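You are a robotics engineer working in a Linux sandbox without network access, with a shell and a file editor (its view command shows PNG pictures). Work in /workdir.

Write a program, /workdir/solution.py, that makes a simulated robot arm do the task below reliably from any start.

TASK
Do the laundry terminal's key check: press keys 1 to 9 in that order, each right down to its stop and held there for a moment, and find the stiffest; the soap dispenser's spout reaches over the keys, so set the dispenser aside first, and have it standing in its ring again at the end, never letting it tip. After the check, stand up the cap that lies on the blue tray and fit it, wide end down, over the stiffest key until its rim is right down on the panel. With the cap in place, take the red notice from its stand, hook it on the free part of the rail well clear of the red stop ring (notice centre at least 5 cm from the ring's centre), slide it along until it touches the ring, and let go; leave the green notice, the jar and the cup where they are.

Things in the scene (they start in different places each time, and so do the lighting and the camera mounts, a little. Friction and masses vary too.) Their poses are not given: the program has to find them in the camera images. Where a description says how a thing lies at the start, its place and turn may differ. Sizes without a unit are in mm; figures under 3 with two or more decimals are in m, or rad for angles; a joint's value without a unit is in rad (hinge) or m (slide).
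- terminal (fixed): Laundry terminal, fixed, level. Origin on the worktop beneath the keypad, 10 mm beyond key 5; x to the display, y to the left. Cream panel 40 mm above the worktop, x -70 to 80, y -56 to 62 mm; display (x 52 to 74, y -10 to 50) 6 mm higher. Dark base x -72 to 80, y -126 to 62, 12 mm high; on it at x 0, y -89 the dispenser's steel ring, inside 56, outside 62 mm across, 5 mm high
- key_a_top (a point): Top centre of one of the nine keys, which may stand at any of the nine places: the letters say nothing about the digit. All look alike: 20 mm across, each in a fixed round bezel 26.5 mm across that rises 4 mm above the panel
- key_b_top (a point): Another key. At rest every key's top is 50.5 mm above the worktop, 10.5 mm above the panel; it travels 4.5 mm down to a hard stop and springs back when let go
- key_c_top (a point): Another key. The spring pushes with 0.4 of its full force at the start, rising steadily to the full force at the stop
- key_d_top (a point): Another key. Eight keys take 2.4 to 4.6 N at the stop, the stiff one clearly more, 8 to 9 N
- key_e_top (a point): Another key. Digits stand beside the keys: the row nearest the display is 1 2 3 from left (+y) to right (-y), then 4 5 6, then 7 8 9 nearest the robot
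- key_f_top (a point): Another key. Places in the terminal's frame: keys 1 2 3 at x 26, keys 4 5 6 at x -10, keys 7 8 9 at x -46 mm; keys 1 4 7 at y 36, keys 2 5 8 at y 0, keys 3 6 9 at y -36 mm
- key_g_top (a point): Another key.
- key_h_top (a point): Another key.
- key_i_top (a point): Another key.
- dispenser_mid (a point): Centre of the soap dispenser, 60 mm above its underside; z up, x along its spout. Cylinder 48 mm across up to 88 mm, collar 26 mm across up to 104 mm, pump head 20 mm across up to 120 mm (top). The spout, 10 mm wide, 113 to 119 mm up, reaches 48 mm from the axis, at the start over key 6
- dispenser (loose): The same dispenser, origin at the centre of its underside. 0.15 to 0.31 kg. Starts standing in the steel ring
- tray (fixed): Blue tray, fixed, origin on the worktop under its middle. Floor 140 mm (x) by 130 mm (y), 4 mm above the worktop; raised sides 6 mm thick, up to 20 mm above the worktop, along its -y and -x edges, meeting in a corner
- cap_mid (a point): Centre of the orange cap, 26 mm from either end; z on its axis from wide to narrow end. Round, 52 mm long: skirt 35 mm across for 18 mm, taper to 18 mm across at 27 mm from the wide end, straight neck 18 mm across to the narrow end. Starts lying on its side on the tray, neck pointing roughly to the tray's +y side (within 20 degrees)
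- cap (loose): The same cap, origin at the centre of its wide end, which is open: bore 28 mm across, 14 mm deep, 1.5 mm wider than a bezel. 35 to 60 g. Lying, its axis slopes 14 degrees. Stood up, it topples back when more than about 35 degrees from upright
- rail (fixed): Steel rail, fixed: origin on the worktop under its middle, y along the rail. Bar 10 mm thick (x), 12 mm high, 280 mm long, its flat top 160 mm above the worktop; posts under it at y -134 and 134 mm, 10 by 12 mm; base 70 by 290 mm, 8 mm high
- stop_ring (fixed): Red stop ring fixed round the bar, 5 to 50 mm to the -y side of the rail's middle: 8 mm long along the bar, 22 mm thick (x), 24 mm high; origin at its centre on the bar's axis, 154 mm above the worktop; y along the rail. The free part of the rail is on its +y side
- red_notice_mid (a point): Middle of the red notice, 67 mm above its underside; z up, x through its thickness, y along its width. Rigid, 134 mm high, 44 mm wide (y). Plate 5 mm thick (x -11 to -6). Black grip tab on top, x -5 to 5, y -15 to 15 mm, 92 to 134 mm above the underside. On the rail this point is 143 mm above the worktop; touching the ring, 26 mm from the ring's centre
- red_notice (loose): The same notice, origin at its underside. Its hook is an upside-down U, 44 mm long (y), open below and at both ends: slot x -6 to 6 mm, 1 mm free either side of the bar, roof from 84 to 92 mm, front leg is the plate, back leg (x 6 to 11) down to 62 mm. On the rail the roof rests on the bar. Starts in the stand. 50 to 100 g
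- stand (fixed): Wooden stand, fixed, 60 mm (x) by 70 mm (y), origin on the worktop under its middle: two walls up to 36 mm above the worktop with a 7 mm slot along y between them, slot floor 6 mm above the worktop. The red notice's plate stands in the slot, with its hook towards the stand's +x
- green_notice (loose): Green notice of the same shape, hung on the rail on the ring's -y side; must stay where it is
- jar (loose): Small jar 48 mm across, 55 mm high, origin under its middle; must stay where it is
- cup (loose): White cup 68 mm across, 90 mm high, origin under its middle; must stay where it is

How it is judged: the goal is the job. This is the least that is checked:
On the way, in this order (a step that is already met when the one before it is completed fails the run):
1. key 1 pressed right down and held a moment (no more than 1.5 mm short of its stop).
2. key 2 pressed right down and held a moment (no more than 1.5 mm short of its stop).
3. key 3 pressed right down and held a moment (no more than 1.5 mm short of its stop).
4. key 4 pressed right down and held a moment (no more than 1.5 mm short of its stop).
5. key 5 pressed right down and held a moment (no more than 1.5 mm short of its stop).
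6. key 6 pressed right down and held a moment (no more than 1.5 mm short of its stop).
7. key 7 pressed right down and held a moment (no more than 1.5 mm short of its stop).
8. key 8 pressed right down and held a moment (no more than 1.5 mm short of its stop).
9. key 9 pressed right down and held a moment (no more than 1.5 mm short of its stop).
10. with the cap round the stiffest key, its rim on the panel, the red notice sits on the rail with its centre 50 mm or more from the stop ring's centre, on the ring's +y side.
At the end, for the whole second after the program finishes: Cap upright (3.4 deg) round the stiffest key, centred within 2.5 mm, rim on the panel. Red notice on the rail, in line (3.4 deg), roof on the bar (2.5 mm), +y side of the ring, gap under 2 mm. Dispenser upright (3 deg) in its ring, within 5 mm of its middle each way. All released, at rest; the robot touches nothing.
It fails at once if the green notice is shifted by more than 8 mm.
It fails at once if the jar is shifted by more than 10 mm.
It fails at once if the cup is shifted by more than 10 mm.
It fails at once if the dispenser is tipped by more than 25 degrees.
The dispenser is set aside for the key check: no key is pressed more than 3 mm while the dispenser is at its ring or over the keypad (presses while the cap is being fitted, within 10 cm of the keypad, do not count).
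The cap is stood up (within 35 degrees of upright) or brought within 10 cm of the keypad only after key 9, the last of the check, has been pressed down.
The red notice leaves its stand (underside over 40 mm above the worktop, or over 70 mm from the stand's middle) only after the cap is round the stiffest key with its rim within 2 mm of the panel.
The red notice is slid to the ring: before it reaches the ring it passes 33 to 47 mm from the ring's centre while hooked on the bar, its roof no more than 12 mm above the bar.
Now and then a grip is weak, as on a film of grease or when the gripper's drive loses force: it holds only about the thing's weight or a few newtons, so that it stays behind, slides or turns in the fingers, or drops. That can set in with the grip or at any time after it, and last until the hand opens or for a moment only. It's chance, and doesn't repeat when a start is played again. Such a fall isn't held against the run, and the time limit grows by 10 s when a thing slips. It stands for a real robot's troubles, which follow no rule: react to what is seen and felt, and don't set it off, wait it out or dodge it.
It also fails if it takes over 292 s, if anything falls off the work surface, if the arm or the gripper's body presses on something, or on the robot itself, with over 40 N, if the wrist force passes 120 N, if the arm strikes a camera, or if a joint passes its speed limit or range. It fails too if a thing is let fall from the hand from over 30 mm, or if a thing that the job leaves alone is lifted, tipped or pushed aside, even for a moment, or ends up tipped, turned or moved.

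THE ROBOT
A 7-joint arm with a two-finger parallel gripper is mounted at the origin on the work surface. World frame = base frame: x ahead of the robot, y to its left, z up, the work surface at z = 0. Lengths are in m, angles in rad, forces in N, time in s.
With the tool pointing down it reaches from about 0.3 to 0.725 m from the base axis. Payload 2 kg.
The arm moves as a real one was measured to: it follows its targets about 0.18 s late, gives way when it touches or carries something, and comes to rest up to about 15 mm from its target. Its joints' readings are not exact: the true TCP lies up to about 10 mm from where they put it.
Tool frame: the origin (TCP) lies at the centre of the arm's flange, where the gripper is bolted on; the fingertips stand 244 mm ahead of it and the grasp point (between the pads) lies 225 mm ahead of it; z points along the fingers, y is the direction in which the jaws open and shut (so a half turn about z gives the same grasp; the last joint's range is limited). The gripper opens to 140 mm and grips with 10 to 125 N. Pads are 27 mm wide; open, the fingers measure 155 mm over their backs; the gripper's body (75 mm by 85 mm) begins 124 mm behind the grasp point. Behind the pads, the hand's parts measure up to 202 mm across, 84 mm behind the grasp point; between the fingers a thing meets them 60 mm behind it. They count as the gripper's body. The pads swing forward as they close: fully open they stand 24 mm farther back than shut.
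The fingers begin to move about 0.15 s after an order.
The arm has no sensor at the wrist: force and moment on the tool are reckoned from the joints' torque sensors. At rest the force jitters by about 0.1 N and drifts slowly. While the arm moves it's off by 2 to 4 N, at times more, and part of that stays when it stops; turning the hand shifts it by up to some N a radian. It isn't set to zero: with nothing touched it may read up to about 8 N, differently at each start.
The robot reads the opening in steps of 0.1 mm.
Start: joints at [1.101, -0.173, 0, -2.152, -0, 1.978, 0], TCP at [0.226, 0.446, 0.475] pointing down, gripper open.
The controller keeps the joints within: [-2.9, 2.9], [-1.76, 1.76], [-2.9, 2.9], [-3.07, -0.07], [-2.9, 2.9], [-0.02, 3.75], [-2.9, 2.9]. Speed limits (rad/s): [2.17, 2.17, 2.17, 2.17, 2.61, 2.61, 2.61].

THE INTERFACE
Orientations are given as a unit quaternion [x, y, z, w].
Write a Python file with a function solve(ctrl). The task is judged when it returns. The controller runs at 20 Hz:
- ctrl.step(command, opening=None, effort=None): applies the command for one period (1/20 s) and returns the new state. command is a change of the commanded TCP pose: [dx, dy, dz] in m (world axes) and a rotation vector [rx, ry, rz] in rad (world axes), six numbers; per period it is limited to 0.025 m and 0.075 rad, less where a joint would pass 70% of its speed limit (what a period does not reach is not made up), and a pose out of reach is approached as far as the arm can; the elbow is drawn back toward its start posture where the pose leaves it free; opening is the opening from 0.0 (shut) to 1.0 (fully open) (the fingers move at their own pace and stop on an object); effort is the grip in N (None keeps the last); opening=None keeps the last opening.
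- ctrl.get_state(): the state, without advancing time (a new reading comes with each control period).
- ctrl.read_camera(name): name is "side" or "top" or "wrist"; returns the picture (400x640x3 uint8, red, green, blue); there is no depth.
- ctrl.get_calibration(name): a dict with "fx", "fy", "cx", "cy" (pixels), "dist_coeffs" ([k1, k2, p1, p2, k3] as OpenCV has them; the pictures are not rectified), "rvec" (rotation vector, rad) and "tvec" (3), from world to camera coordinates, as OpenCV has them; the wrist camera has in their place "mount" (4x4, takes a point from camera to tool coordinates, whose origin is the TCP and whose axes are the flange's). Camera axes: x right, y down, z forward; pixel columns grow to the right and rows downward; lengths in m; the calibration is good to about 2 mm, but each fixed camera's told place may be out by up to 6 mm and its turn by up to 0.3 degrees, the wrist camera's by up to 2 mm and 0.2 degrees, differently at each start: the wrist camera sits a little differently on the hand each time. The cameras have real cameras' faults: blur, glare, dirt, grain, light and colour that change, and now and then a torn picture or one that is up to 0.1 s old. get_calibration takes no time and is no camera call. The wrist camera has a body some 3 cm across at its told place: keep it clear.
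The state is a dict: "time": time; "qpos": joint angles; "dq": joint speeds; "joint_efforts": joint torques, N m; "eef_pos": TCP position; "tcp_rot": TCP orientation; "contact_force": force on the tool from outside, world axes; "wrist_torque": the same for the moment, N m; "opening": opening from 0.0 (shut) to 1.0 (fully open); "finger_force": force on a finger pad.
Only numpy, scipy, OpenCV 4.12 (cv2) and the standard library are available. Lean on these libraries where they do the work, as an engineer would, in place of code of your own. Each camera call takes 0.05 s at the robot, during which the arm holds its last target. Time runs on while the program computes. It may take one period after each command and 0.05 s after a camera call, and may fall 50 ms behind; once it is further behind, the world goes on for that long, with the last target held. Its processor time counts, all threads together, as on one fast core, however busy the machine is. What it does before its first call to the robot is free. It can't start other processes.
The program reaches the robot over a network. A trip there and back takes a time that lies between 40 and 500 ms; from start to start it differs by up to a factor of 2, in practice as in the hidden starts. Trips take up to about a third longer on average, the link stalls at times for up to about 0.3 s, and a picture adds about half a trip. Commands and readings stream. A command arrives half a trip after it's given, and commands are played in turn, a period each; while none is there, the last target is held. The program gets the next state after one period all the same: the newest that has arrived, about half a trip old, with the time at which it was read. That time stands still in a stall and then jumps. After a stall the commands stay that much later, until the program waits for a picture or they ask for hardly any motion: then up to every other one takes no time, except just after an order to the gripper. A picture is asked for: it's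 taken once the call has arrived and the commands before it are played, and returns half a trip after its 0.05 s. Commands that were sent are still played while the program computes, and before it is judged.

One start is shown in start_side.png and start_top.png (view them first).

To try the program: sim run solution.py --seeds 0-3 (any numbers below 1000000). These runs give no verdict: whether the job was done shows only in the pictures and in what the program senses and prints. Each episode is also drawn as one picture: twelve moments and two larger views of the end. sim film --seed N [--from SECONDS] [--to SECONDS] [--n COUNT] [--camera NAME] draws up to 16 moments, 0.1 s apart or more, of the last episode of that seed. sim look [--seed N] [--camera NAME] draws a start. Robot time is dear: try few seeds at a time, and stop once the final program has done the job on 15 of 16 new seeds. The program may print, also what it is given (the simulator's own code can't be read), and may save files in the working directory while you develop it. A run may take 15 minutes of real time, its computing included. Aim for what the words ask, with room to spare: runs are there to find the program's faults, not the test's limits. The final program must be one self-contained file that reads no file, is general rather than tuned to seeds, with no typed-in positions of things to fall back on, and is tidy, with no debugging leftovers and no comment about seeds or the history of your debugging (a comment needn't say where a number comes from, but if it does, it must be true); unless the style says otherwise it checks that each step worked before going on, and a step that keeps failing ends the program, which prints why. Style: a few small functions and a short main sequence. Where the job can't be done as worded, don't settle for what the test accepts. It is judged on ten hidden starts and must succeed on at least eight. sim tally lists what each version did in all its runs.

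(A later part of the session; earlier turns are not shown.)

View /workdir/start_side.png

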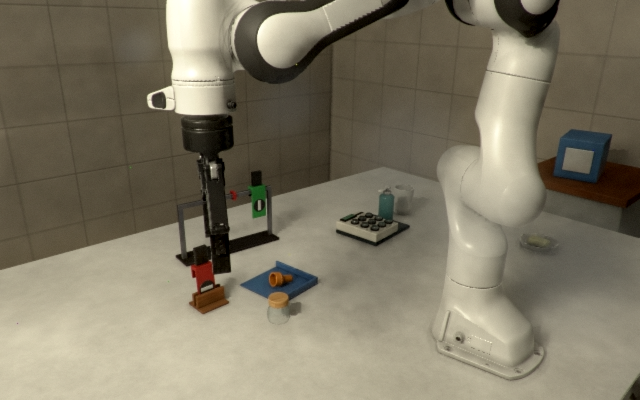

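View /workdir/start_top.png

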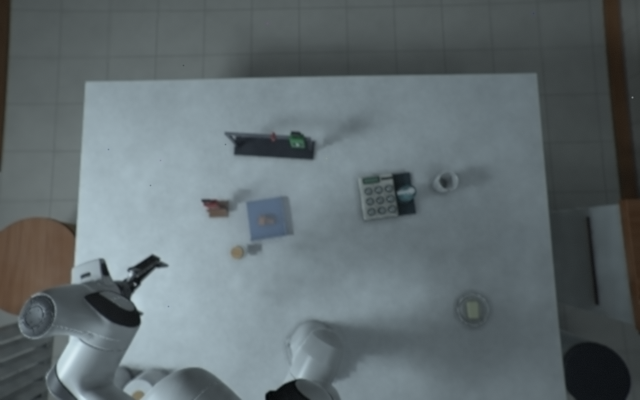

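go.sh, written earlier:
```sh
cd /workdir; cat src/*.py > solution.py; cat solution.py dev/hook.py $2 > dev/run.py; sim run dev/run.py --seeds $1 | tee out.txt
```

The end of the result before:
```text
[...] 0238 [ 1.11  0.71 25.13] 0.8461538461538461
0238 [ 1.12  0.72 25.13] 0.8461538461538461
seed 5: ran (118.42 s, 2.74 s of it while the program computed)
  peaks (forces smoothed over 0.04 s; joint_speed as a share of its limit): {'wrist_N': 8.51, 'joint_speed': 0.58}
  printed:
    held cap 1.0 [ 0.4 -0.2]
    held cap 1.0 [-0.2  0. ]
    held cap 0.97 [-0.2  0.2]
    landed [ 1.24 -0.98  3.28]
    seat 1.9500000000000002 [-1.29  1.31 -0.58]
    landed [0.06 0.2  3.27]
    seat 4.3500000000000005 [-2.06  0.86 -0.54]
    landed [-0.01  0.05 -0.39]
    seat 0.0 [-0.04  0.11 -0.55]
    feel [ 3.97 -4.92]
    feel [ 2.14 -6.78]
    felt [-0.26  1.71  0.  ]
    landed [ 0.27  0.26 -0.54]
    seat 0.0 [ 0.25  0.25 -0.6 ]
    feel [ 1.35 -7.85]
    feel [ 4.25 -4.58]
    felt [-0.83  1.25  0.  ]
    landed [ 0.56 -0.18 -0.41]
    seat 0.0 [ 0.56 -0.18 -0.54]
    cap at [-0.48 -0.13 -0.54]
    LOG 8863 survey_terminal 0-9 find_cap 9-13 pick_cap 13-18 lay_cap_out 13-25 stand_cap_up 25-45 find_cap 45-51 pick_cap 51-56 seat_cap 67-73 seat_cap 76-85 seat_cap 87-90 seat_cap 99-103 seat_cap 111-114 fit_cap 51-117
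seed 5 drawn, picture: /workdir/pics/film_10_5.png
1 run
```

```bash
cd /workdir; cat > src/e_site.py <<'E'
# ---------------------------------------------------------------- the work site

CAP_SLOPE = np.radians(14)
# Balls that enclose the hand, its camera and the wrist: centre in the hand's frame, radius.
HAND_BALLS = np.array([(0, 0, -25, 45), (0, 35, -45, 25), (0, -35, -45, 25), (0, 52, -95, 28), (0, -52, -95, 28),
                       (0, 0, -160, 55), (-73, -24, -205, 25), (0, 0, -270, 65), (0, 0, -350, 110)]) * MM


def angles(first, last, step):
    return np.radians(np.arange(first, last + 1, step))


def yawed(pose, limit, step):
    return [turn(angle * Z) @ pose for angle in ()] + [nudged(pose, np.r_[0, 0, 0, angle * Z])
            for angle in sorted(angles(-limit, limit, step), key=abs)]


def standing_cap(ground):
    return shift(ground + 26 * MM * Z)


def lying_caps(ground):
    return [level(ground + 15 * MM * Z, heading) @ turn((np.pi / 2 + CAP_SLOPE) * Y) for heading in angles(0, 340, 20)]


def block(pose, x, y, z):
    """Points filling a box; sizes in mm."""
    axes = [np.linspace(low, high, (high - low) // 12 + 2) * MM for low, high in (x, y, z)]
    return apply(pose, np.stack(np.meshgrid(*axes), -1).reshape(-1, 3))


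def find_clutter(top):
    """Places on the worktop where the top picture shows the edge of something."""
    ground = np.stack(np.meshgrid(np.arange(-.1, .85, .008), np.arange(-.7, .7, .008), 0), -1)[:, :, 0]
    colours = all_colours(np.log(top.picture + 10))
    contrast = np.linalg.norm(cv2.GaussianBlur(colours, (0, 0), 1.5) - cv2.GaussianBlur(colours, (0, 0), 4), axis=2)
    return ground[cv2.remap(contrast, np.float32(top.pixels(ground)), None, cv2.INTER_LINEAR) > .05]


def find_anywhere(top, low_parts, model):
    """Likely poses of a thing in the top picture, best first. Low parts look alike wherever they are."""
    middle, yaws, spots = top.on_plane(top.lens[:2, 2], 0)[0], angles(-42, 42, 6), []
    for _, pose in top.search(low_parts, [level(middle, yaw) for yaw in yaws[1::3]], np.array([.6, .28]), count=3):
        if all(np.linalg.norm(place(pose) - spot) > .04 for spot in spots):
            spots.append(place(pose))
    matches = [top.search(model, [level(spot, yaw) for yaw in yaws], .03)[0] for spot in spots[:4]]
    return [pose for _, pose in sorted(matches, key=lambda match: -match[0])]


class Site:
    """Where things are: first from the top camera, later bettered with the wrist camera."""

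    def __init__(self, top, home):
        self.first_view, self.home = top, home
        self.terminal = find_anywhere(top, TERMINAL, TERMINAL + posed(DISPENSER, DISPENSER_IN_RING))[0]
        self.dispenser = self.terminal @ DISPENSER_IN_RING
        self.tray = find_anywhere(top, TRAY, TRAY)[0]
        self.cap = top.search(CAP, lying_caps(place(self.tray)), .06, orangeness)[0][1]
        self.rail = find_anywhere(top, RAIL_BASE, RAIL)[0]
        self.stand = min(find_anywhere(top, STAND, STAND_WITH_NOTICE),
                         key=lambda pose: np.linalg.norm(place(pose) - place(self.tray)) < .08)
        self.stop_ring = self.notice = self.key_stops = None
        low = np.vstack([block(self.tray, (-76, 70), (-71, 65), (0, 0)),
                         block(self.terminal, (-72, 80), (-126, 62), (0, 40)),
                         block(self.rail, (-35, 35), (-145, 145), (0, 8)),
                         block(self.stand, (-30, 30), (-35, 35), (0, 36))])
        clutter = find_clutter(top)
        unknown = clutter[cKDTree(low).query(clutter)[0] > .035]
        self.tall = np.vstack([block(self.rail, (-5, 5), (-140, 140), (0, 160)),
                               block(self.rail, (-11, 11), (-128, -10), (76, 210)),
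                               block(self.stand, (-3, 20), (-25, 25), (0, 140))])
        self.low = np.vstack([low] + [unknown + height * Z for height in (0, .03, .06, .09)])

    def ground(self, point):
        """The surface beneath a point, at the height that the arm's own readings give it."""
        surfaces = [(self.tray, (-70, 70), (-65, 65), 4), (self.rail, (-35, 35), (-145, 145), 8),
                    (self.terminal, (-72, 80), (-126, 62), 12), (self.terminal, (-70, 80), (-56, 62), 40),
                    (self.terminal, (-60, 40), (-50, 50), 46)]
        heights = []
        for pose, (x0, x1), (y0, y1), height in surfaces:
            x, y, _ = apply(np.linalg.inv(pose), point) / MM
            heights.append(height * MM * (x0 < x < x1 and y0 < y < y1))
        return np.r_[point[:2], self.terminal[2, 3] + max(heights)]

    def clearances(self, hand_poses, low=True, dispenser=True):
        """For each pose of the hand, its distance from the nearest obstacle."""
        points = [self.tall] + low * [self.low] + dispenser * [block(self.dispenser, (-20, 45), (-20, 20), (0, 120))]
        centres = [apply(pose, HAND_BALLS[:, :3]) for pose in hand_poses]
        return np.min(cKDTree(np.vstack(points)).query(centres)[0] - HAND_BALLS[:, 3], axis=1)


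E
cat > src/f_common.py <<'E'
# ---------------------------------------------------------------- shared moves

def look(arm, camera="wrist", shots=1):
    pictures = [arm.ctrl.read_camera(camera) for _ in range(shots)]
    arm.read(arm.ctrl.get_state())
    picture = np.median(pictures, axis=0) if shots > 1 else pictures[0]
    return View(picture, arm.ctrl.get_calibration(camera), arm.pose, arm.width)


def locate(arm, what, model, guesses, reach, free=LEVEL, tint=all_colours, least=.35):
    """A thing's pose from the wrist camera, within `reach` of one of the guesses."""
    arm.settle(4 * MM)
    for _ in range(3):
        view = look(arm)
        fits = [(likeness, *view.fit(model, start, free, tint))
                for likeness, start in view.search(model, guesses, reach, tint)[:3] + [(0, guesses[0])]]
        _, pose, share = max(fits, key=lambda fit: fit[0] + 2 * fit[2])
        if share > least:
            return pose
    raise StepFailed(f"the {what} is not to be seen where expected")


def wrist_turn(pose):
    """The hand's yaw, counted from the direction away from the robot's base."""
    return wrap(yaw_of(pose) - np.arctan2(pose[1, 3], pose[0, 3]))


def travel(arm, site, goal):
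    """Go up as far as needed, across and down, turning the hand the way that the last joint allows."""
    start = arm.goal
    far = np.linalg.norm(twist(start, goal)[:2]) > .1
    for height in (.13 * far, .15, .18, .21, .28):
        way = [at_height(pose, max(height, pose[2, 3])) for pose in (start, goal)]
        if abs(wrist_turn(goal) - wrist_turn(start)) > 2:
            x, y, z = (place(way[0]) + place(way[1])) / 2
            way.insert(1, pointing_down([x, y, z], np.arctan2(y, x) + (wrist_turn(start) + wrist_turn(goal)) / 2))
        load = shift(-.035 * Z * bool(arm.holding))
        passed = [load @ nudged(a, share * twist(a, b)) for a, b in zip(way, way[1:]) for share in np.linspace(0, 1, 16)]
        if site.clearances(passed).min() > .025:
            break
    arm.move(*way, goal)


def rise(arm, distance, speed=0.3):
    arm.move(shift(distance * Z) @ arm.goal, speed=speed)


def descend_to(arm, goal, tolerance=1.5 * MM):
    """Line the hand up above a grasp, and go straight down to it."""
    arm.move(at_height(goal, arm.goal[2, 3]), goal, speed=.1, guard=12)
    arm.settle(tolerance)


def set_down(arm, what, distance):
    """Lower the hand until it, or the thing in it, rests on something."""
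    arm.settle(2 * MM)
    if not arm.touch(-Z, distance):
        raise StepFailed(f"the {what} met nothing on the way down")


class Grip:
    """Closes the fingers on a thing, and remembers how it then sits in the hand."""

    def __init__(self, arm, what, model, pose, tint, width, effort=40):
        arm.grasp(what, width, effort)
        view = look(arm)
        pose = view.fit(model, pose, FLAT, tint)[0]
        self.arm, self.what, self.tint = arm, what, tint
        self.in_hand = np.linalg.inv(arm.pose) @ pose
        x, y, w, h = cv2.boundingRect(view.part_map(posed(model, pose)) % HIDDEN)
        if min(x, y) < 16:
            raise StepFailed(f"the {what} is not to be seen in the fingers")
        self.patch = np.s_[y - 16:y + h + 16, x - 16:x + w + 16]
        self.looks = tint(view.picture[self.patch])[12:-12, 12:-12]

    @property
    def pose(self):
        return self.arm.pose @ self.in_hand

    def is_firm(self):
        """Whether the thing is still at the same place in the wrist camera's picture."""
        for _ in range(2):
            seen = self.tint(look(self.arm).picture[self.patch])
            _, best, _, at = cv2.minMaxLoc(cv2.matchTemplate(seen, self.looks, cv2.TM_CCOEFF_NORMED))
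            if best > .6 and np.linalg.norm(np.subtract(at, 12)) < 2.5:
                return True
        return False

    def check(self):
        if not self.is_firm():
            raise StepFailed(f"the {self.what} has slipped in the fingers")


def back_off(arm):
    """Put down whatever is in the hand, and get clear."""
    was_holding, arm.holding = arm.holding, None
    arm.push = np.zeros(3)
    arm.wait(.4, ANY_WAY)
    arm.give_way()
    if was_holding:
        arm.wait(.4, ANY_WAY)
        arm.touch(-Z, arm.pose[2, 3], speed=.025)
    arm.fingers(min(arm.width + 30 * MM, 80 * MM))
    arm.move(shift(70 * MM * Z) @ arm.goal, guard=np.inf)


def attempt(step, arm, *arguments):
    """Run a step, afresh if it goes wrong. Every step starts by looking how things are."""
    for _ in range(TRIES):
        try:
            return step(arm, *arguments)
        except StepFailed as trouble:
            print(f"{step.__name__}: {trouble}")
            back_off(arm)
    raise GiveUp(f"{step.__name__} failed {TRIES} times")


E
cat > src/g_disp.py <<'E'
# ---------------------------------------------------------------- terminal and dispenser

def on_terminal(site, spot, height):
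    """The point at this height above a spot (mm) of the terminal."""
    return apply(site.terminal, np.r_[np.array(spot) * MM, height])


def survey_terminal(arm, site):
    """Measure the terminal; returns the middle of the dispenser's ring."""
    arm.tick(opening=80 * MM / FULL_OPENING)
    travel(arm, site, pointing_down(on_terminal(site, (10, 0), .2), yaw_of(site.terminal) + np.pi / 2))
    site.terminal = locate(arm, "terminal", TERMINAL, yawed(site.terminal, 6, 6), .04, WITH_HEIGHT, least=.55)
    site.dispenser = site.terminal @ DISPENSER_IN_RING
    return place(site.dispenser)


def parking_place(site):
    """A free place for the dispenser, best along the jaws' axis, the way in which it cannot swing."""
    ring, yaw = place(site.dispenser), yaw_of(site.terminal)

    def merit(spot):
        way = [pointing_down(ring + share * (spot - ring) + .07 * Z, yaw + np.pi / 2) for share in (.4, .7, 1)]
        beyond_reach = max(0, abs(np.linalg.norm(spot[:2]) - .52) - .15)
        along_jaws = abs((spot - ring) @ site.terminal[:3, 0])
        return np.minimum(site.clearances(way, dispenser=False), .03).sum() + .1 * along_jaws - 3 * beyond_reach

    return max((site.ground(apply(level(ring, yaw - angle), .14 * X)) for angle in angles(0, 180, 15)), key=merit)


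def find_dispenser(arm, site):
    """Measure where it stands, and once more if that is on another surface than was thought."""
    for _ in range(2):
        guess = level(site.ground(place(site.dispenser)), yaw_of(site.dispenser))
        site.dispenser = locate(arm, "dispenser", DISPENSER, [guess], .025, FLAT, tealness)
        if np.allclose(site.ground(place(site.dispenser)), place(site.dispenser)):
            break
    return place(site.dispenser)


def move_dispenser(arm, site, target, tolerance):
    """Carry the dispenser low and slowly, so that it stays upright even if it slips."""
    yaw, grip_height, view_height = yaw_of(site.terminal) + np.pi / 2, 70 * MM, 155 * MM
    arm.tick(opening=80 * MM / FULL_OPENING)
    travel(arm, site, pointing_down(place(site.dispenser) + view_height * Z, yaw))
    descend_to(arm, pointing_down(find_dispenser(arm, site) + grip_height * Z, yaw))
    grip = Grip(arm, "dispenser", DISPENSER, site.dispenser, tealness, 48 * MM, effort=60)
    arm.move(at_height(arm.goal, site.terminal[2, 3] + 26 * MM + grip_height), speed=.05)
    arm.settle(2 * MM)
    grip.check()
    try:
        arm.move(shift((target - place(arm.goal @ grip.in_hand)) * [1, 1, 0]) @ arm.goal, speed=.1, guard=7)
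        set_down(arm, "dispenser", 35 * MM)
    finally:
        site.dispenser = grip.pose
    arm.fingers(80 * MM)
    rise(arm, view_height - grip_height, .15)
    miss = np.linalg.norm((find_dispenser(arm, site) - target)[:2])
    if miss > tolerance:
        raise StepFailed(f"the dispenser stands {miss / MM:.0f} mm from where it should")


E
cat > src/h_keys.py <<'E'
# ---------------------------------------------------------------- key check

PRESS_FORCE = 15
BARE_PANEL = (61, -33)      # room for the cap beside the display


def keypad_yaw(site):
    """A yaw for work on the terminal that keeps the hand's knuckles clear of tall neighbours."""
    def room(yaw):
        poses = [pointing_down(on_terminal(site, spot, .07), yaw) for spot in KEYS + [BARE_PANEL]]
        return min(site.clearances(poses, low=False).min(), .015)

    return max(yaw_of(site.terminal) - angles(0, 90, 30), key=room)


def press_key(arm, site, key, yaw):
    """Press a key to its stop and hold it: the force it took late in its travel, and the stop's height."""
    on_key = pointing_down(on_terminal(site, KEYS[key], KEY_TOP + FINGERTIP), yaw)
    above = shift(10 * MM * Z) @ on_key
    arm.tick(opening=0, effort=40)
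    arm.move(above)
    arm.settle(2 * MM)
    arm.move(shift(-2 * MM * Z) @ on_key, speed=.03, soft=(Z,))
    record = []
    for force in np.r_[np.linspace(0, PRESS_FORCE, 38), np.full(20, PRESS_FORCE)]:
        arm.push = -force * Z
        arm.tick(soft=ANY_WAY)
        record.append((arm.pose[2, 3], (force + arm.state["contact_force"][2]) / 2))
    arm.push = np.zeros(3)
    arm.move(above, speed=.04, soft=ANY_WAY)
    heights, forces = np.transpose(record)
    left = np.minimum.accumulate(heights - heights[-1])
    if left[-10] > .4 * MM or abs(on_key[2, 3] - KEY_TRAVEL - heights[-1]) > 6 * MM:
        raise StepFailed(f"key {key + 1} did not come down on its stop")
    return np.interp(np.linspace(1, 2.4, 8) * MM, left[::-1], forces[::-1]).mean(), heights[-1] - FINGERTIP


def check_keys(arm, site):
    """Press the keys in order and return the index of the stiffest."""
    yaw = keypad_yaw(site)
    travel(arm, site, pointing_down(on_terminal(site, (-10, 0), .11), yaw) @ shift(.055 * X))
    arm.tick(opening=0, effort=40)
    site.terminal = locate(arm, "terminal", TERMINAL, [site.terminal], .01, WITH_HEIGHT, least=.55)
    forces, site.key_stops = np.transpose([attempt(press_key, arm, site, key, yaw) for key in range(len(KEYS))])
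    print("key forces above the softest's (N):", np.round(forces - forces.min(), 1))
    if np.max(site.key_stops - np.median(site.key_stops)) > 1.2 * MM:
        raise StepFailed("a key stopped short of the others")
    if np.ptp(np.sort(forces)[-2:]) < 1:
        raise StepFailed("no key is clearly the stiffest")
    return int(np.argmax(forces))


E
cat > src/i_cap.py <<'E'
# ---------------------------------------------------------------- standing the cap up

PICK_TILT = np.radians(58)
PUT_TILT = np.pi / 2 + CAP_SLOPE - PICK_TILT


def tilted(point, heading, tilt, flipped=False):
    """The hand at a point, its wrist leaning over toward `heading`, the camera on top unless flipped."""
    return pointing_down(point, heading) @ turn(-tilt * Y) @ turn(flipped * np.pi * Z)


def heading_of(cap):
    return np.arctan2(cap[1, 2], cap[0, 2])


def is_upright(cap):
    return cap[2, 2] > .9


def cap_grasp(site):
    """The hand on a standing cap's neck or a lying one's skirt, clear of tall neighbours."""
    if is_upright(site.cap):
        grasps = yawed(pointing_down(place(site.cap) + 23 * MM * Z, keypad_yaw(site)), 90, 45)
    else:
        over_skirt = np.r_[apply(site.cap, -14 * MM * Z)[:2], site.cap[2, 3] + 10 * MM]
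        grasps = [pointing_down(over_skirt, heading_of(site.cap) + half_turns * np.pi) @ turn(lean * X)
                  for lean in (0, -.2, .2) for half_turns in (0, 1)]
    merit = np.minimum(site.clearances(grasps, low=False), .01) - [abs(wrist_turn(hand)) > 2.4 for hand in grasps]
    return grasps[np.argmax(merit)]


def search_for_cap(arm, site):
    """With the arm out of the way, the cap is what is newly orange in the top picture."""
    travel(arm, site, site.home)
    arm.wait(.5)
    top = look(arm, "top", shots=3)
    before = orangeness(site.first_view.picture)[..., 0] * (top.part_map(posed(TRAY, site.tray)) == 0)
    fresh = cv2.GaussianBlur(orangeness(top.picture)[..., 0] - 1.5 * cv2.dilate(before, np.ones((3, 3))), (0, 0), 3)
    spot = top.on_plane(cv2.minMaxLoc(fresh)[3], 20 * MM)[0]
    if not .27 < np.linalg.norm(spot[:2]) < .76:
        raise StepFailed("the cap is not to be seen within reach")
    return standing_cap(site.ground(spot))


def find_cap(arm, site):
    """Measure the cap from above where it should be; if it is not there, it counts as lost."""
    if site.cap is None:
        site.cap = search_for_cap(arm, site)
    travel(arm, site, shift(70 * MM * Z) @ cap_grasp(site))
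    arm.tick(opening=60 * MM / FULL_OPENING)
    arm.wait(.4)
    ground, site.cap = site.ground(place(site.cap)), None
    cap = locate(arm, "cap", CAP, [standing_cap(ground)] + lying_caps(ground), .06, tint=orangeness, least=.45)
    site.cap = locate(arm, "cap", CAP_FROM_ABOVE, [cap], .005, FLAT, orangeness, .6) if is_upright(cap) else cap


def pick_cap(arm, site, model, width):
    """Grasp the cap from above and lift it a little."""
    grasp = cap_grasp(site)
    if np.linalg.norm(twist(arm.goal, grasp)[3:]) > .4:
        travel(arm, site, at_height(grasp, arm.goal[2, 3]))
    descend_to(arm, grasp)
    grip = Grip(arm, "cap", model, site.cap, orangeness, width)
    rise(arm, 20 * MM)
    arm.wait(.3)
    grip.check()
    site.cap = None
    return grip


def turning_place(site, start):
    """A spot and heading with room for the leaning hand, where the wrist can make its half turn."""
    options = [(site.ground(apply(turn(bearing * Z), radius * X)), bearing + side)
               for radius in (.37, .4, .44) for bearing in angles(-60, 60, 6)
               for side in np.radians([-105, -90, -75, 75, 90, 105])]
    room = np.min([site.clearances([tilted(spot + .02 * Z, heading, tilt, flipped) for spot, heading in options])
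                   for tilt, flipped in ((0, False), (.5, False), (PICK_TILT, False), (PUT_TILT, True))], axis=0)
    detour = [np.linalg.norm(spot - place(start)) + np.linalg.norm(spot - place(site.terminal))
              + .1 * abs(wrist_turn(pointing_down(spot, heading)) - wrist_turn(start)) for spot, heading in options]
    best = np.argmax(np.minimum(room, .035) - .02 * np.array(detour))
    if room[best] < 0:
        raise StepFailed("there is no room to stand the cap up")
    return options[best]


def lay_cap_out(arm, site):
    """Lay the cap where the leaning hand can get at its neck."""
    spot, heading = turning_place(site, cap_grasp(site))
    grip = pick_cap(arm, site, CAP, 35 * MM)
    neck_side = np.pi * (grip.in_hand[0, 2] < 0)
    hand = nudged(arm.goal, np.r_[0, 0, 0, (heading + neck_side - yaw_of(arm.goal)) * Z])
    travel(arm, site, shift(spot + 28 * MM * Z - place(hand @ grip.in_hand)) @ hand)
    set_down(arm, "cap", 25 * MM)
    site.cap = grip.pose
    arm.fingers(55 * MM)
    rise(arm, 50 * MM)


def touch_worktop(arm):
    """Lower the leaning hand until the pads' lower corners touch; returns their height."""
    set_down(arm, "hand", 35 * MM)
    arm.wait(.3, ANY_WAY)
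    return apply(arm.pose, [13.5 * MM, 0, fingertip_reach(arm.width)])[2]


def half_turn(arm, point, heading):
    """Spin the leaning hand about its own axis, which swings the cap from lying to upright."""
    halfway = tilted(point, heading, (PICK_TILT + PUT_TILT) / 2) @ turn(np.sign(wrist_turn(arm.goal)) * np.pi / 2 * Z)
    arm.move(tilted(point, heading, PICK_TILT), halfway, tilted(point, heading, PUT_TILT, flipped=True))


def stand_cap_up(arm, site):
    def at_neck(cap, height):
        tips = np.r_[apply(cap, 9 * MM * Z)[:2], cap[2, 3] - 2 * MM + height]
        return tilted(tips, heading_of(cap), PICK_TILT) @ shift(-FINGERTIP * Z)

    travel(arm, site, at_neck(site.cap, 45 * MM))
    cap = locate(arm, "cap", CAP, yawed(site.cap, 15, 15), .025, tint=orangeness)
    if abs(wrap(heading_of(cap) - heading_of(site.cap))) > .35:
        raise StepFailed("the cap has rolled round")
    arm.move(at_neck(cap, 15 * MM))
    cap = at_height(cap, touch_worktop(arm) + 15 * MM)
    rise(arm, 3 * MM)
    cap = locate(arm, "cap", CAP, [cap], .02, tint=orangeness)
    arm.move(at_neck(cap, .5 * MM))
    arm.settle(1.2 * MM)
    grip = Grip(arm, "cap", CAP, cap, orangeness, 18 * MM)
    half_turn(arm, place(arm.goal) + 42 * MM * Z, heading_of(site.cap))
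    site.cap = standing_cap(site.ground(place(arm.goal @ grip.in_hand)))
    set_down(arm, "cap", 35 * MM)
    arm.fingers(60 * MM)
    arm.move(shift(45 * MM * Z) @ arm.goal @ shift(-20 * MM * Z))


# ---------------------------------------------------------------- fitting the cap

def sight_terminal(arm, site, grip, free=FLAT):
    """Measure the terminal afresh, looking past the held cap; returns the picture."""
    for _ in range(3):
        view = look(arm)
        view.cover += posed(CAP, grip.pose)
        terminal, share = view.fit(TERMINAL, site.terminal, free)
        if share > .5:
            site.terminal = terminal
            break
    return view


def holding_over(site, grip, spot, rim_height):
    """The hand's pose that has the cap's rim at this height over a spot of the panel."""
    cap = on_terminal(site, spot, PANEL_TOP + 26 * MM + rim_height)
    return pointing_down(cap, keypad_yaw(site)) @ shift(-place(grip.in_hand))


def gauge_cap(arm, site, grip):
    """Rest the cap on the bare panel, to learn just where its rim is in the hand."""
    picked_up = arm.goal
    travel(arm, site, holding_over(site, grip, BARE_PANEL, 30 * MM))
    if not grip.is_firm():
        travel(arm, site, shift(15 * MM * Z) @ picked_up)
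        site.cap = standing_cap(site.ground(place(picked_up)))
        raise StepFailed("the cap has slipped in the fingers")
    arm.move(holding_over(site, grip, BARE_PANEL, 12 * MM))
    set_down(arm, "cap", 22 * MM)
    arm.wait(.3, ANY_WAY)
    view = sight_terminal(arm, site, grip, WITH_HEIGHT)
    view.cover = []
    site.cap = standing_cap(site.ground(place(grip.pose)))
    beside_and_between_pads = [(.99, -.15), (-.2, .98)]
    cap, share = view.fit(CAP_FROM_ABOVE, site.cap, FLAT, orangeness, beside_and_between_pads)
    grip.in_hand = np.linalg.inv(arm.pose) @ (cap if share > .5 else site.cap)


E
python3 - <<'E'
s=open('solution.py').read()
t=s[s.index('def seat_cap'):s.index('def fit_cap')].replace('(X, Y, Z)','ANY_WAY')
t=''.join(l for l in t.splitlines(True) if 'print(' not in l)
open('src/i_cap.py','a').write(t+'''def check_cap_down(arm, site, key):
    """Touch the top of the released cap: it must stand its own length above the panel."""
    top = site.key_stops[key] - (KEY_TOP - KEY_TRAVEL) + PANEL_TOP + 52 * MM
    arm.move(at_height(arm.goal, top + FINGERTIP + 11 * MM))
    arm.settle(2 * MM)
    arm.fingers(0)
    touched = arm.touch(-Z, 14 * MM)
    excess = arm.pose[2, 3] - FINGERTIP - top
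    rise(arm, 30 * MM)
    if not touched or abs(excess) > 1.3 * MM:
        raise StepFailed("the cap's rim is not down on the panel")


def fit_cap(arm, site, key):
    grip = pick_cap(arm, site, CAP_FROM_ABOVE, 18 * MM)
    gauge_cap(arm, site, grip)
    arm.move(shift(20 * MM * Z) @ arm.goal, holding_over(site, grip, KEYS[key], 18 * MM), speed=.15, guard=8)
    site.cap = standing_cap(site.ground(place(arm.goal)))
    arm.settle(1.5 * MM)
    sight_terminal(arm, site, grip)
    seated = holding_over(site, grip, KEYS[key], 0)
    if not (seat_cap(arm, seated) or seat_cap(arm, centre_by_feel(arm, seated))):
        raise StepFailed("the cap does not go over the key's bezel")
    arm.fingers(40 * MM)
    check_cap_down(arm, site, key)


def cap_key(arm, site, key):
    find_cap(arm, site)
    if not is_upright(site.cap):
        lay_cap_out(arm, site)
        stand_cap_up(arm, site)
        find_cap(arm, site)
    if not is_upright(site.cap):
        raise StepFailed("the cap did not stay upright")
    fit_cap(arm, site, key)


''')
E
cat > src/j_notice.py <<'E'
# ---------------------------------------------------------------- red notice

TAB_GRASP = pointing_down(118 * MM * Z, np.pi / 2)      # the hand, in the notice's frame
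HANGING_HEIGHT = 76 * MM
HOOK_DISTANCE, RING_DISTANCE = 75 * MM, 26 * MM


def on_rail(site, from_ring=0, ahead=0, up=0):
    return site.stop_ring @ shift([ahead, from_ring, HANGING_HEIGHT + up])


def rail_offset(site, notice):
    """How far a notice is ahead of the bar, along it from the ring, and above hanging on it."""
    return place(np.linalg.inv(on_rail(site)) @ notice)


def survey_rail(arm, site):
    rail = at_height(site.rail, site.terminal[2, 3])
    travel(arm, site, pointing_down(apply(rail, [0, .05, .26]), yaw_of(rail) + np.pi / 2))
    site.rail = locate(arm, "rail", RAIL_BASE, yawed(rail, 9, 3), .04)
    site.stop_ring = locate(arm, "stop ring", STOP_RING, [site.rail @ shift(-.028 * Y)], .04, FLAT, redness)


def survey_stand(arm, site):
    stand = at_height(site.stand, site.terminal[2, 3])
    travel(arm, site, shift(70 * MM * Z) @ stand @ NOTICE_IN_STAND @ TAB_GRASP @ shift(.02 * X))
    stand = locate(arm, "stand", STAND_WITH_NOTICE, yawed(stand, 24, 6), .04, least=.25)
    site.notice = stand @ NOTICE_IN_STAND


def pick_notice(arm, site, lean):
    arm.tick(opening=50 * MM / FULL_OPENING)
    above = shift(60 * MM * Z) @ site.notice @ TAB_GRASP
    if np.linalg.norm(twist(arm.goal, above)[:2]) > .06:
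        travel(arm, site, above)
    arm.move(above)
    site.notice = locate(arm, "red notice", NOTICE, [site.notice @ lean], .04) @ lean.T
    descend_to(arm, site.notice @ TAB_GRASP, 1 * MM)
    return Grip(arm, "red notice", NOTICE, site.notice, redness, 10 * MM, effort=60)


def carry_to_rail(arm, site, grip):
    """Lift the notice from its stand and hold it before the bar, the hook's back leg above it."""
    rise(arm, 18 * MM, .05)
    arm.wait(.3)
    grip.check()
    before_bar, ahead = on_rail(site, HOOK_DISTANCE, -30 * MM, 35 * MM) @ TAB_GRASP, site.stop_ring[:3, 0]
    lifted = at_height(arm.goal, before_bar[2, 3])
    in_front = shift(-ahead * max(0, rail_offset(site, lifted)[0] + .06)) @ lifted
    arm.move(lifted, in_front, before_bar, guard=12)
    allowance_for_slip = 0 if grip.is_firm() else 25 * MM
    arm.move(shift(allowance_for_slip * Z) @ arm.goal, shift(allowance_for_slip * Z + 20 * MM * ahead) @ arm.goal)


def hook_notice(arm, site, grip):
    """Bring the plate up against the bar and lower it along the bar's face."""
    start, ahead = arm.goal, site.stop_ring[:3, 0]
    site.notice = on_rail(site, HOOK_DISTANCE)
    for _ in range(TRIES):
        arm.settle(2 * MM)
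        arm.touch(ahead, 14 * MM, firmness=1.5)
        arm.give_way([ahead])
        arm.wait(.3, (ahead,))
        arm.touch(-Z, rail_offset(site, grip.pose)[2] + 5 * MM, speed=.02, soft=(ahead,))
        arm.wait(.7, ANY_WAY)
        # Held up early, it has either slipped in the fingers or is not hooked: a pull tells which.
        if rail_offset(site, grip.pose)[2] < 10 * MM:
            return
        rise(arm, 3 * MM)
        if arm.touch(-ahead, 8 * MM):
            arm.touch(-Z, 8 * MM, soft=(ahead,))
            return arm.wait(.7, ANY_WAY)
        arm.move(at_height(arm.goal, start[2, 3]), start)
    raise GiveUp("the red notice's hook does not go over the bar")


def slide_notice(arm, site, grip):
    """Slide the notice up to the ring and let go; returns whether the ring was felt."""
    ahead, along = site.stop_ring[:3, 0], site.stop_ring[:3, 1]
    arm.move(shift(2 * MM * Z) @ arm.goal, soft=(ahead,))
    arm.wait(.4, (ahead,))
    way = rail_offset(site, grip.pose)[1] - RING_DISTANCE
    felt = arm.touch(-along, way + 8 * MM, speed=.018, soft=(ahead,), firmness=3)
    site.notice = on_rail(site, max(RING_DISTANCE, rail_offset(site, grip.pose)[1]))
    arm.give_way()
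    arm.push = -1.5 * along - 2 * Z
    arm.move(shift(-2 * MM * Z) @ arm.goal, soft=ANY_WAY)
    arm.wait(.5, ANY_WAY)
    arm.push = np.zeros(3)
    arm.wait(.3, ANY_WAY)
    arm.fingers(50 * MM)
    return felt and abs(rail_offset(site, grip.pose)[1] - RING_DISTANCE) < 4 * MM


def gap_to_ring(arm, site):
    """The gap between the hanging notice and the ring, seen from straight above it."""
    rise(arm, 55 * MM, .1)
    arm.move(on_rail(site, HOOK_DISTANCE, 10 * MM, 55 * MM) @ TAB_GRASP)
    site.notice = locate(arm, "red notice", NOTICE, [site.notice], .01, FLAT)
    if abs(rail_offset(site, site.notice)[0]) > 6 * MM:
        raise StepFailed("the red notice does not hang on the bar")
    ring, _ = look(arm).fit(STOP_RING, site.stop_ring, FLAT, redness, facing=[(0, -1), (1, 0), (-1, 0)])
    return place(np.linalg.inv(ring) @ site.notice)[1] - RING_DISTANCE


def hang_notice(arm, site):
    in_stand = site.notice[2, 3] < HANGING_HEIGHT / 2
    grip = pick_notice(arm, site, LEANING if in_stand else np.eye(4))
    if in_stand:
        carry_to_rail(arm, site, grip)
        hook_notice(arm, site, grip)
    felt = slide_notice(arm, site, grip)
    if gap_to_ring(arm, site) > (2 * MM if felt else .7 * MM):
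        raise StepFailed("the red notice does not touch the ring")


E
cat > src/k_main.py <<'E'
# ---------------------------------------------------------------- the job

def solve(ctrl):
    cv2.setNumThreads(1)
    arm = Arm(ctrl)
    site = Site(look(arm, "top", shots=3), home=arm.pose)
    try:
        soap_ring = attempt(survey_terminal, arm, site)
        attempt(move_dispenser, arm, site, parking_place(site), 25 * MM)
        stiffest = attempt(check_keys, arm, site)
        print(f"key {stiffest + 1} is the stiffest")
        attempt(cap_key, arm, site, stiffest)
        attempt(move_dispenser, arm, site, soap_ring, 4.5 * MM)
        attempt(survey_rail, arm, site)
        attempt(survey_stand, arm, site)
        attempt(hang_notice, arm, site)
        print("done")
    except GiveUp as reason:
        print(f"giving up: {reason}")
E
PYTHONPATH=dev python3 - <<'E'
from ed import sub
sub('src/e_site.py',"""[turn(angle * Z) @ pose for angle in ()] + [nudged(pose, np.r_[0, 0, 0, angle * Z])
            for""","[nudged(pose, np.r_[0, 0, 0, angle * Z]) for")
sub('src/a_base.py','''could not be done."""
''','''went wrong; it may be tried again."""


class GiveUp(Exception):
    """The job cannot be finished."""
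''',"TRIES = 4","ANY_WAY = (X, Y, Z)\nTRIES = 4","def wrap(angle, period=2 * np.pi):\n    return (angle + period / 2) % period - period / 2","def wrap(angle):\n    return (angle + np.pi) % (2 * np.pi) - np.pi")
sub('src/b_arm.py',"(X, Y, Z)","ANY_WAY","            length = max","            if distance + angle < 1e-6:\n                continue\n            length = max",'''                raise StepFailed("the hand ran''','''                self.give_way()
                raise StepFailed("the hand ran''')
sub('src/c_models.py',"SOAP_RING = np.array([0, -89, 12]) * MM\n","","TRAY_FLOOR = 4 * MM","DISPENSER_IN_RING = level(np.array([0, -89, 12]) * MM, np.pi / 2)","BAR_TOP = 160 * MM","RAIL_BASE = box((-35, 35), (-145, 145), (0, 8), DARK)","RAIL = (box((-35, 35), (-145, 145), (0, 8), DARK)","RAIL = (RAIL_BASE","stand's slot\n","stand's slot\nSTAND_WITH_NOTICE = STAND + posed(NOTICE, NOTICE_IN_STAND @ LEANING)\n")
sub('src/d_vision.py',"HIDDEN = 255\n","HIDDEN = 255\n# Twist components that a fit may change: x and y; also yaw; also height.\nFLAT, LEVEL, WITH_HEIGHT = (0, 1), (0, 1, 5), (0, 1, 2, 5)\n","free=(0, 1, 5)","free=LEVEL")
sub('dev/hook.py',"_wrap();","""def _after(n,fn):
    f=globals()[n]
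    def g(*a,**k):
        r=f(*a,**k);print('  .',n,fn(r,*a));return r
    g.__name__=n;globals()[n]=g
np.set_printoptions(precision=2,suppress=True)
_after('seat_cap',lambda r,arm,s:(bool(r),place(np.linalg.inv(s)@arm.pose)*1e3))
_after('gap_to_ring',lambda r,arm,site:(round(float(r)*1e3,2),rail_offset(site,site.notice)*1e3))
_after('hook_notice',lambda r,arm,site,g:rail_offset(site,g.pose)*1e3)
_after('slide_notice',lambda r,arm,site,g:(bool(r),rail_offset(site,g.pose)*1e3))
_after('check_cap_down',lambda r,arm,site,k:round(1e3*(arm.goal[2,3]-.03-.019-.046-site.key_stops[k]),2))
_after('move_dispenser',lambda r,arm,site,t,tol:(place(site.dispenser)-t)*1e3)
_wrap();""")
E
cat > dev/plan.py <<'E'
from lib import *
cal,log,ims=pickle.load(open('data/p1.pkl','rb'))
def one(i):
    s=Site(View(cv2.imread('tops/%d.png'%i)[...,::-1],cal['top']),None);p=parking_place(s);s.dispenser=level(p,yaw_of(s.dispenser));y=keypad_yaw(s)
    kc=s.clearances([pointing_down(on_terminal(s,k,.07),y) for k in KEYS+[BARE_PANEL]],low=False).min();g=cap_grasp(s);t=time.process_time();sp,h=turning_place(s,g);t=time.process_time()-t
    return '%d park %s keyyaw %.0f c %.0f | cap lean %.2f c %.0f | turn %s h %.0f c %.0f t %.2f'%(i,(apply(np.linalg.inv(s.terminal),p)*1e3).round()[:2],np.degrees(y-yaw_of(s.terminal)),kc*1e3,np.arccos(-g[2,2]),1e3*s.clearances([g],low=False)[0],sp[:2].round(2),np.degrees(h),1e3*s.clearances([tilted(sp+.02*Z,h,a) for a in(0,PICK_TILT)]).min(),t)
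from multiprocessing import Pool
cv2.setNumThreads(1)
with Pool(4) as P: print('\n'.join(P.map(one,range(36))))
E
OMP_NUM_THREADS=1 python3 dev/plan.py
```

```text
0 park [-140.  -89.] keyyaw 0 c 29 | cap lean 0.20 c 23 | turn [ 0.22 -0.3 ] h -144 c 46 t 0.32
1 park [ -99. -188.] keyyaw 0 c 50 | cap lean 0.00 c 93 | turn [ 0.35 -0.11] h 72 c 44 t 0.32
2 park [-140.  -89.] keyyaw 0 c 29 | cap lean 0.00 c 79 | turn [ 0.4  -0.18] h 66 c 36 t 0.33
3 park [-140.  -89.] keyyaw 0 c 29 | cap lean 0.00 c 98 | turn [ 0.4  -0.18] h 66 c 43 t 0.33
4 park [-140.  -89.] keyyaw 0 c 29 | cap lean 0.00 c 99 | turn [ 0.35 -0.11] h 57 c 36 t 0.32
5 park [-140.  -89.] keyyaw 0 c 29 | cap lean 0.00 c 49 | turn [ 0.36 -0.08] h -87 c 48 t 0.31
6 park [-140.  -89.] keyyaw 0 c 29 | cap lean 0.00 c 33 | turn [ 0.44 -0.05] h -111 c 50 t 0.33
7 park [-140.  -89.] keyyaw 0 c 29 | cap lean 0.00 c 65 | turn [ 0.38 -0.22] h 60 c 38 t 0.32
8 park [-140.  -89.] keyyaw 0 c 29 | cap lean 0.00 c 120 | turn [0.37 0.  ] h -105 c 51 t 0.32
9 park [-140.  -89.] keyyaw 0 c 29 | cap lean 0.00 c 28 | turn [ 0.4  -0.18] h -129 c 50 t 0.33
10 park [-140.  -89.] keyyaw 0 c 29 | cap lean 0.00 c 84 | turn [ 0.43 -0.09] h -87 c 36 t 0.33
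11 park [-140.  -89.] keyyaw 0 c 29 | cap lean 0.00 c 70 | turn [0.3  0.27] h 147 c 37 t 0.32
12 park [  70. -210.] keyyaw 0 c 64 | cap lean 0.00 c 84 | turn [ 0.32 -0.18] h -120 c 40 t 0.32
13 park [-140.  -89.] keyyaw 0 c 29 | cap lean 0.00 c 54 | turn [ 0.39 -0.08] h -117 c 48 t 0.32
14 park [-135. -125.] keyyaw 0 c 37 | cap lean 0.00 c 132 | turn [ 0.34 -0.15] h -129 c 45 t 0.32
15 park [-140.  -89.] keyyaw 0 c 29 | cap lean 0.00 c 132 | turn [ 0.37 -0.16] h 66 c 39 t 0.32
16 park [-135. -125.] keyyaw 0 c 37 | cap lean 0.00 c 65 | turn [ 0.39 -0.08] h -87 c 40 t 0.32
17 park [-140.  -89.] keyyaw 0 c 29 | cap lean 0.00 c 83 | turn [ 0.35 -0.11] h -123 c 42 t 0.32
18 park [-140.  -89.] keyyaw 0 c 29 | cap lean 0.00 c 100 | turn [ 0.39 -0.08] h 63 c 27 t 0.32
19 park [-140.  -89.] keyyaw 0 c 29 | cap lean 0.00 c 68 | turn [ 0.43 -0.09] h 78 c 54 t 0.32
20 park [-140.  -89.] keyyaw -90 c 9 | cap lean 0.00 c 52 | turn [ 0.32 -0.24] h 69 c 35 t 0.31
21 park [-140.  -89.] keyyaw -30 c 21 | cap lean 0.00 c 73 | turn [ 0.39 -0.08] h 63 c 40 t 0.32
22 park [-140.  -89.] keyyaw 0 c 29 | cap lean 0.00 c 51 | turn [ 0.43 -0.09] h -117 c 45 t 0.32
23 park [-140.  -89.] keyyaw 0 c 29 | cap lean 0.00 c 69 | turn [ 0.19 -0.32] h -150 c 51 t 0.33
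24 park [-140.  -89.] keyyaw 0 c 29 | cap lean 0.00 c 111 | turn [ 0.32 -0.24] h -141 c 40 t 0.32
25 park [-140.  -89.] keyyaw 0 c 29 | cap lean 0.00 c 78 | turn [ 0.37 -0.16] h 66 c 42 t 0.31
26 park [-140.  -89.] keyyaw 0 c 29 | cap lean 0.00 c 79 | turn [ 0.34 -0.15] h -129 c 50 t 0.30
27 park [ -70. -210.] keyyaw 0 c 61 | cap lean 0.00 c 59 | turn [ 0.37 -0.16] h 66 c 37 t 0.33
28 park [  70. -210.] keyyaw 0 c 64 | cap lean 0.00 c 42 | turn [ 0.3  -0.22] h -141 c 48 t 0.32
29 park [-140.  -89.] keyyaw 0 c 29 | cap lean 0.00 c 11 | turn [ 0.38 -0.12] h -108 c 47 t 0.31
30 park [140. -89.] keyyaw 0 c 15 | cap lean 0.00 c 104 | turn [ 0.3  -0.22] h -126 c 42 t 0.32
31 park [-140.  -89.] keyyaw 0 c 29 | cap lean 0.00 c 61 | turn [ 0.38 -0.22] h 75 c 37 t 0.31
32 park [-140.  -89.] keyyaw 0 c 29 | cap lean 0.00 c 36 | turn [ 0.22 -0.3 ] h -159 c 59 t 0.32
33 park [-140.  -89.] keyyaw 0 c 29 | cap lean 0.00 c 31 | turn [ 0.36 -0.26] h 69 c 37 t 0.32
34 park [-140.  -89.] keyyaw 0 c 29 | cap lean 0.00 c 65 | turn [ 0.39 -0.08] h -117 c 49 t 0.32
35 park [-135. -125.] keyyaw 0 c 37 | cap lean 0.00 c 121 | turn [ 0.43 -0.09] h -117 c 35 t 0.32
```

```bash
cd /workdir; PYTHONPATH=dev python3 - <<'E'
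from ed import sub
sub('src/h_keys.py',"shift(.055 * X))\n    arm.tick(opening=0, effort=40)\n","shift(.055 * X))\n","    yaw = keypad_yaw(site)\n","    yaw = keypad_yaw(site)\n    arm.tick(opening=0, effort=40)\n")
E
time bash dev/go.sh 20,0,6,9
```

```text
seed 20: ran (209.89 s, 4.42 s of it while the program computed)
  peaks (forces smoothed over 0.04 s; joint_speed as a share of its limit): {'wrist_N': 15.43, 'joint_speed': 0.68}
  printed:
      . move_dispenser [-0.3  -3.15 -0.  ]
    key forces above the softest's (N): [1.2 0.4 0.2 0.6 0.  1.2 0.7 4.9 1.2]
    key 8 is the stiffest
      . seat_cap (True, array([-1.85,  0.42,  0.86]))
      . check_cap_down 0.66
      . move_dispenser [ 0.06 -1.82 -1.7 ]
      . hook_notice [ 0.4 77.5  1.5]
      . slide_notice (True, array([-0.41, 27.12,  1.5 ]))
      . gap_to_ring (0.04, array([ 0.39, 26.18, -0.  ]))
    done
    LOG c88f survey_terminal 1-9 move_dispenser 9-27 check_keys 27-87 find_cap 87-92 pick_cap 92-98 lay_cap_out 92-105 stand_cap_up 105-124 find_cap 124-128 pick_cap 128-133 seat_cap 143-149 fit_cap 128-154 move_dispenser 154-174 survey_rail 174-179 hook_notice 193-199 slide_notice 199-205
seed 0: ran (197.43 s, 4.54 s of it while the program computed)
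  peaks (forces smoothed over 0.04 s; joint_speed as a share of its limit): {'wrist_N': 12.95, 'joint_speed': 0.63}
  printed:
      . move_dispenser [-1.23 -3.05 -0.  ]
    key forces above the softest's (N): [1.9 0.8 0.6 5.  1.  0.  1.9 2.2 0.5]
    key 4 is the stiffest
      . seat_cap (True, array([-2.25, -2.34,  0.54]))
      . check_cap_down 0.55
      . move_dispenser [-0.44 -1.76 -2.05]
      . hook_notice [ 0.42 76.01  1.16]
      . slide_notice (True, array([-0.45, 27.31,  1.45]))
      . gap_to_ring (-0.1, array([ 0.03, 25.94,  0.  ]))
    done
    LOG ad3d survey_terminal 1-8 move_dispenser 8-26 check_keys 26-80 find_cap 80-85 pick_cap 85-90 lay_cap_out 85-99 stand_cap_up 99-118 find_cap 118-122 pick_cap 122-127 seat_cap 135-141 fit_cap 122-146 move_dispenser 146-163 survey_rail 163-169 hook_notice 181-186 slide_notice 186-193
seed 6: ran (219.55 s, 4.4 s of it while the program computed)
  peaks (forces smoothed over 0.04 s; joint_speed as a share of its limit): {'wrist_N': 13.06, 'joint_speed': 0.68}
  printed:
      . move_dispenser [-1.53 -3.23  0.  ]
    key forces above the softest's (N): [0.  2.4 1.8 3.  1.2 1.2 2.7 1.7 5.4]
    key 9 is the stiffest
      . seat_cap (False, array([ 0.21,  1.41, -2.85]))
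      . seat_cap (True, array([-1.33,  0.02,  0.73]))
      . check_cap_down 0.54
      . move_dispenser [ 0.21 -1.42 -1.36]
      . hook_notice [ 0.33 77.8   1.4 ]
      . slide_notice (True, array([ 2.73, 28.26,  1.9 ]))
      . gap_to_ring (0.52, array([ 0.27, 26.87,  0.  ]))
    done
    LOG 3a44 survey_terminal 1-10 move_dispenser 10-29 check_keys 29-87 find_cap 87-92 pick_cap 92-97 lay_cap_out 92-104 stand_cap_up 104-123 find_cap 123-126 pick_cap 126-131 seat_cap 141-149 seat_cap 156-160 fit_cap 126-165 move_dispenser 165-184 survey_rail 184-189 hook_notice 203-209 slide_notice 209-215
seed 9: ran (195.79 s, 4.38 s of it while the program computed)
  peaks (forces smoothed over 0.04 s; joint_speed as a share of its limit): {'wrist_N': 12.35, 'joint_speed': 0.69}
  printed:
      . move_dispenser [-2.39 -4.38  0.  ]
    key forces above the softest's (N): [2.4 0.7 0.  4.5 0.6 0.6 1.5 1.2 1.4]
    key 4 is the stiffest
      . seat_cap (True, array([-1.45, -1.54,  0.7 ]))
      . check_cap_down 0.44
      . move_dispenser [-1.75  0.45 -0.42]
      . hook_notice [-0.29 77.59  0.54]
      . slide_notice (True, array([ 0.52, 27.85,  0.7 ]))
      . gap_to_ring (-0.07, array([ 0.22, 26.22, -0.  ]))
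    done
    LOG 01d3 survey_terminal 1-9 move_dispenser 9-27 check_keys 27-81 find_cap 81-85 pick_cap 85-90 lay_cap_out 85-96 stand_cap_up 96-115 find_cap 115-118 pick_cap 118-123 seat_cap 133-138 fit_cap 118-143 move_dispenser 143-162 survey_rail 162-168 hook_notice 180-186 slide_notice 186-191
seed 0 drawn, picture: /workdir/pics/film_14_0.png
seed 6 drawn, picture: /workdir/pics/film_14_6.png
seed 9 drawn, picture: /workdir/pics/film_14_9.png
seed 20 drawn, picture: /workdir/pics/film_14_20.png
4 run

real	4m30.115s
user	0m0.036s
sys	0m0.014s
```

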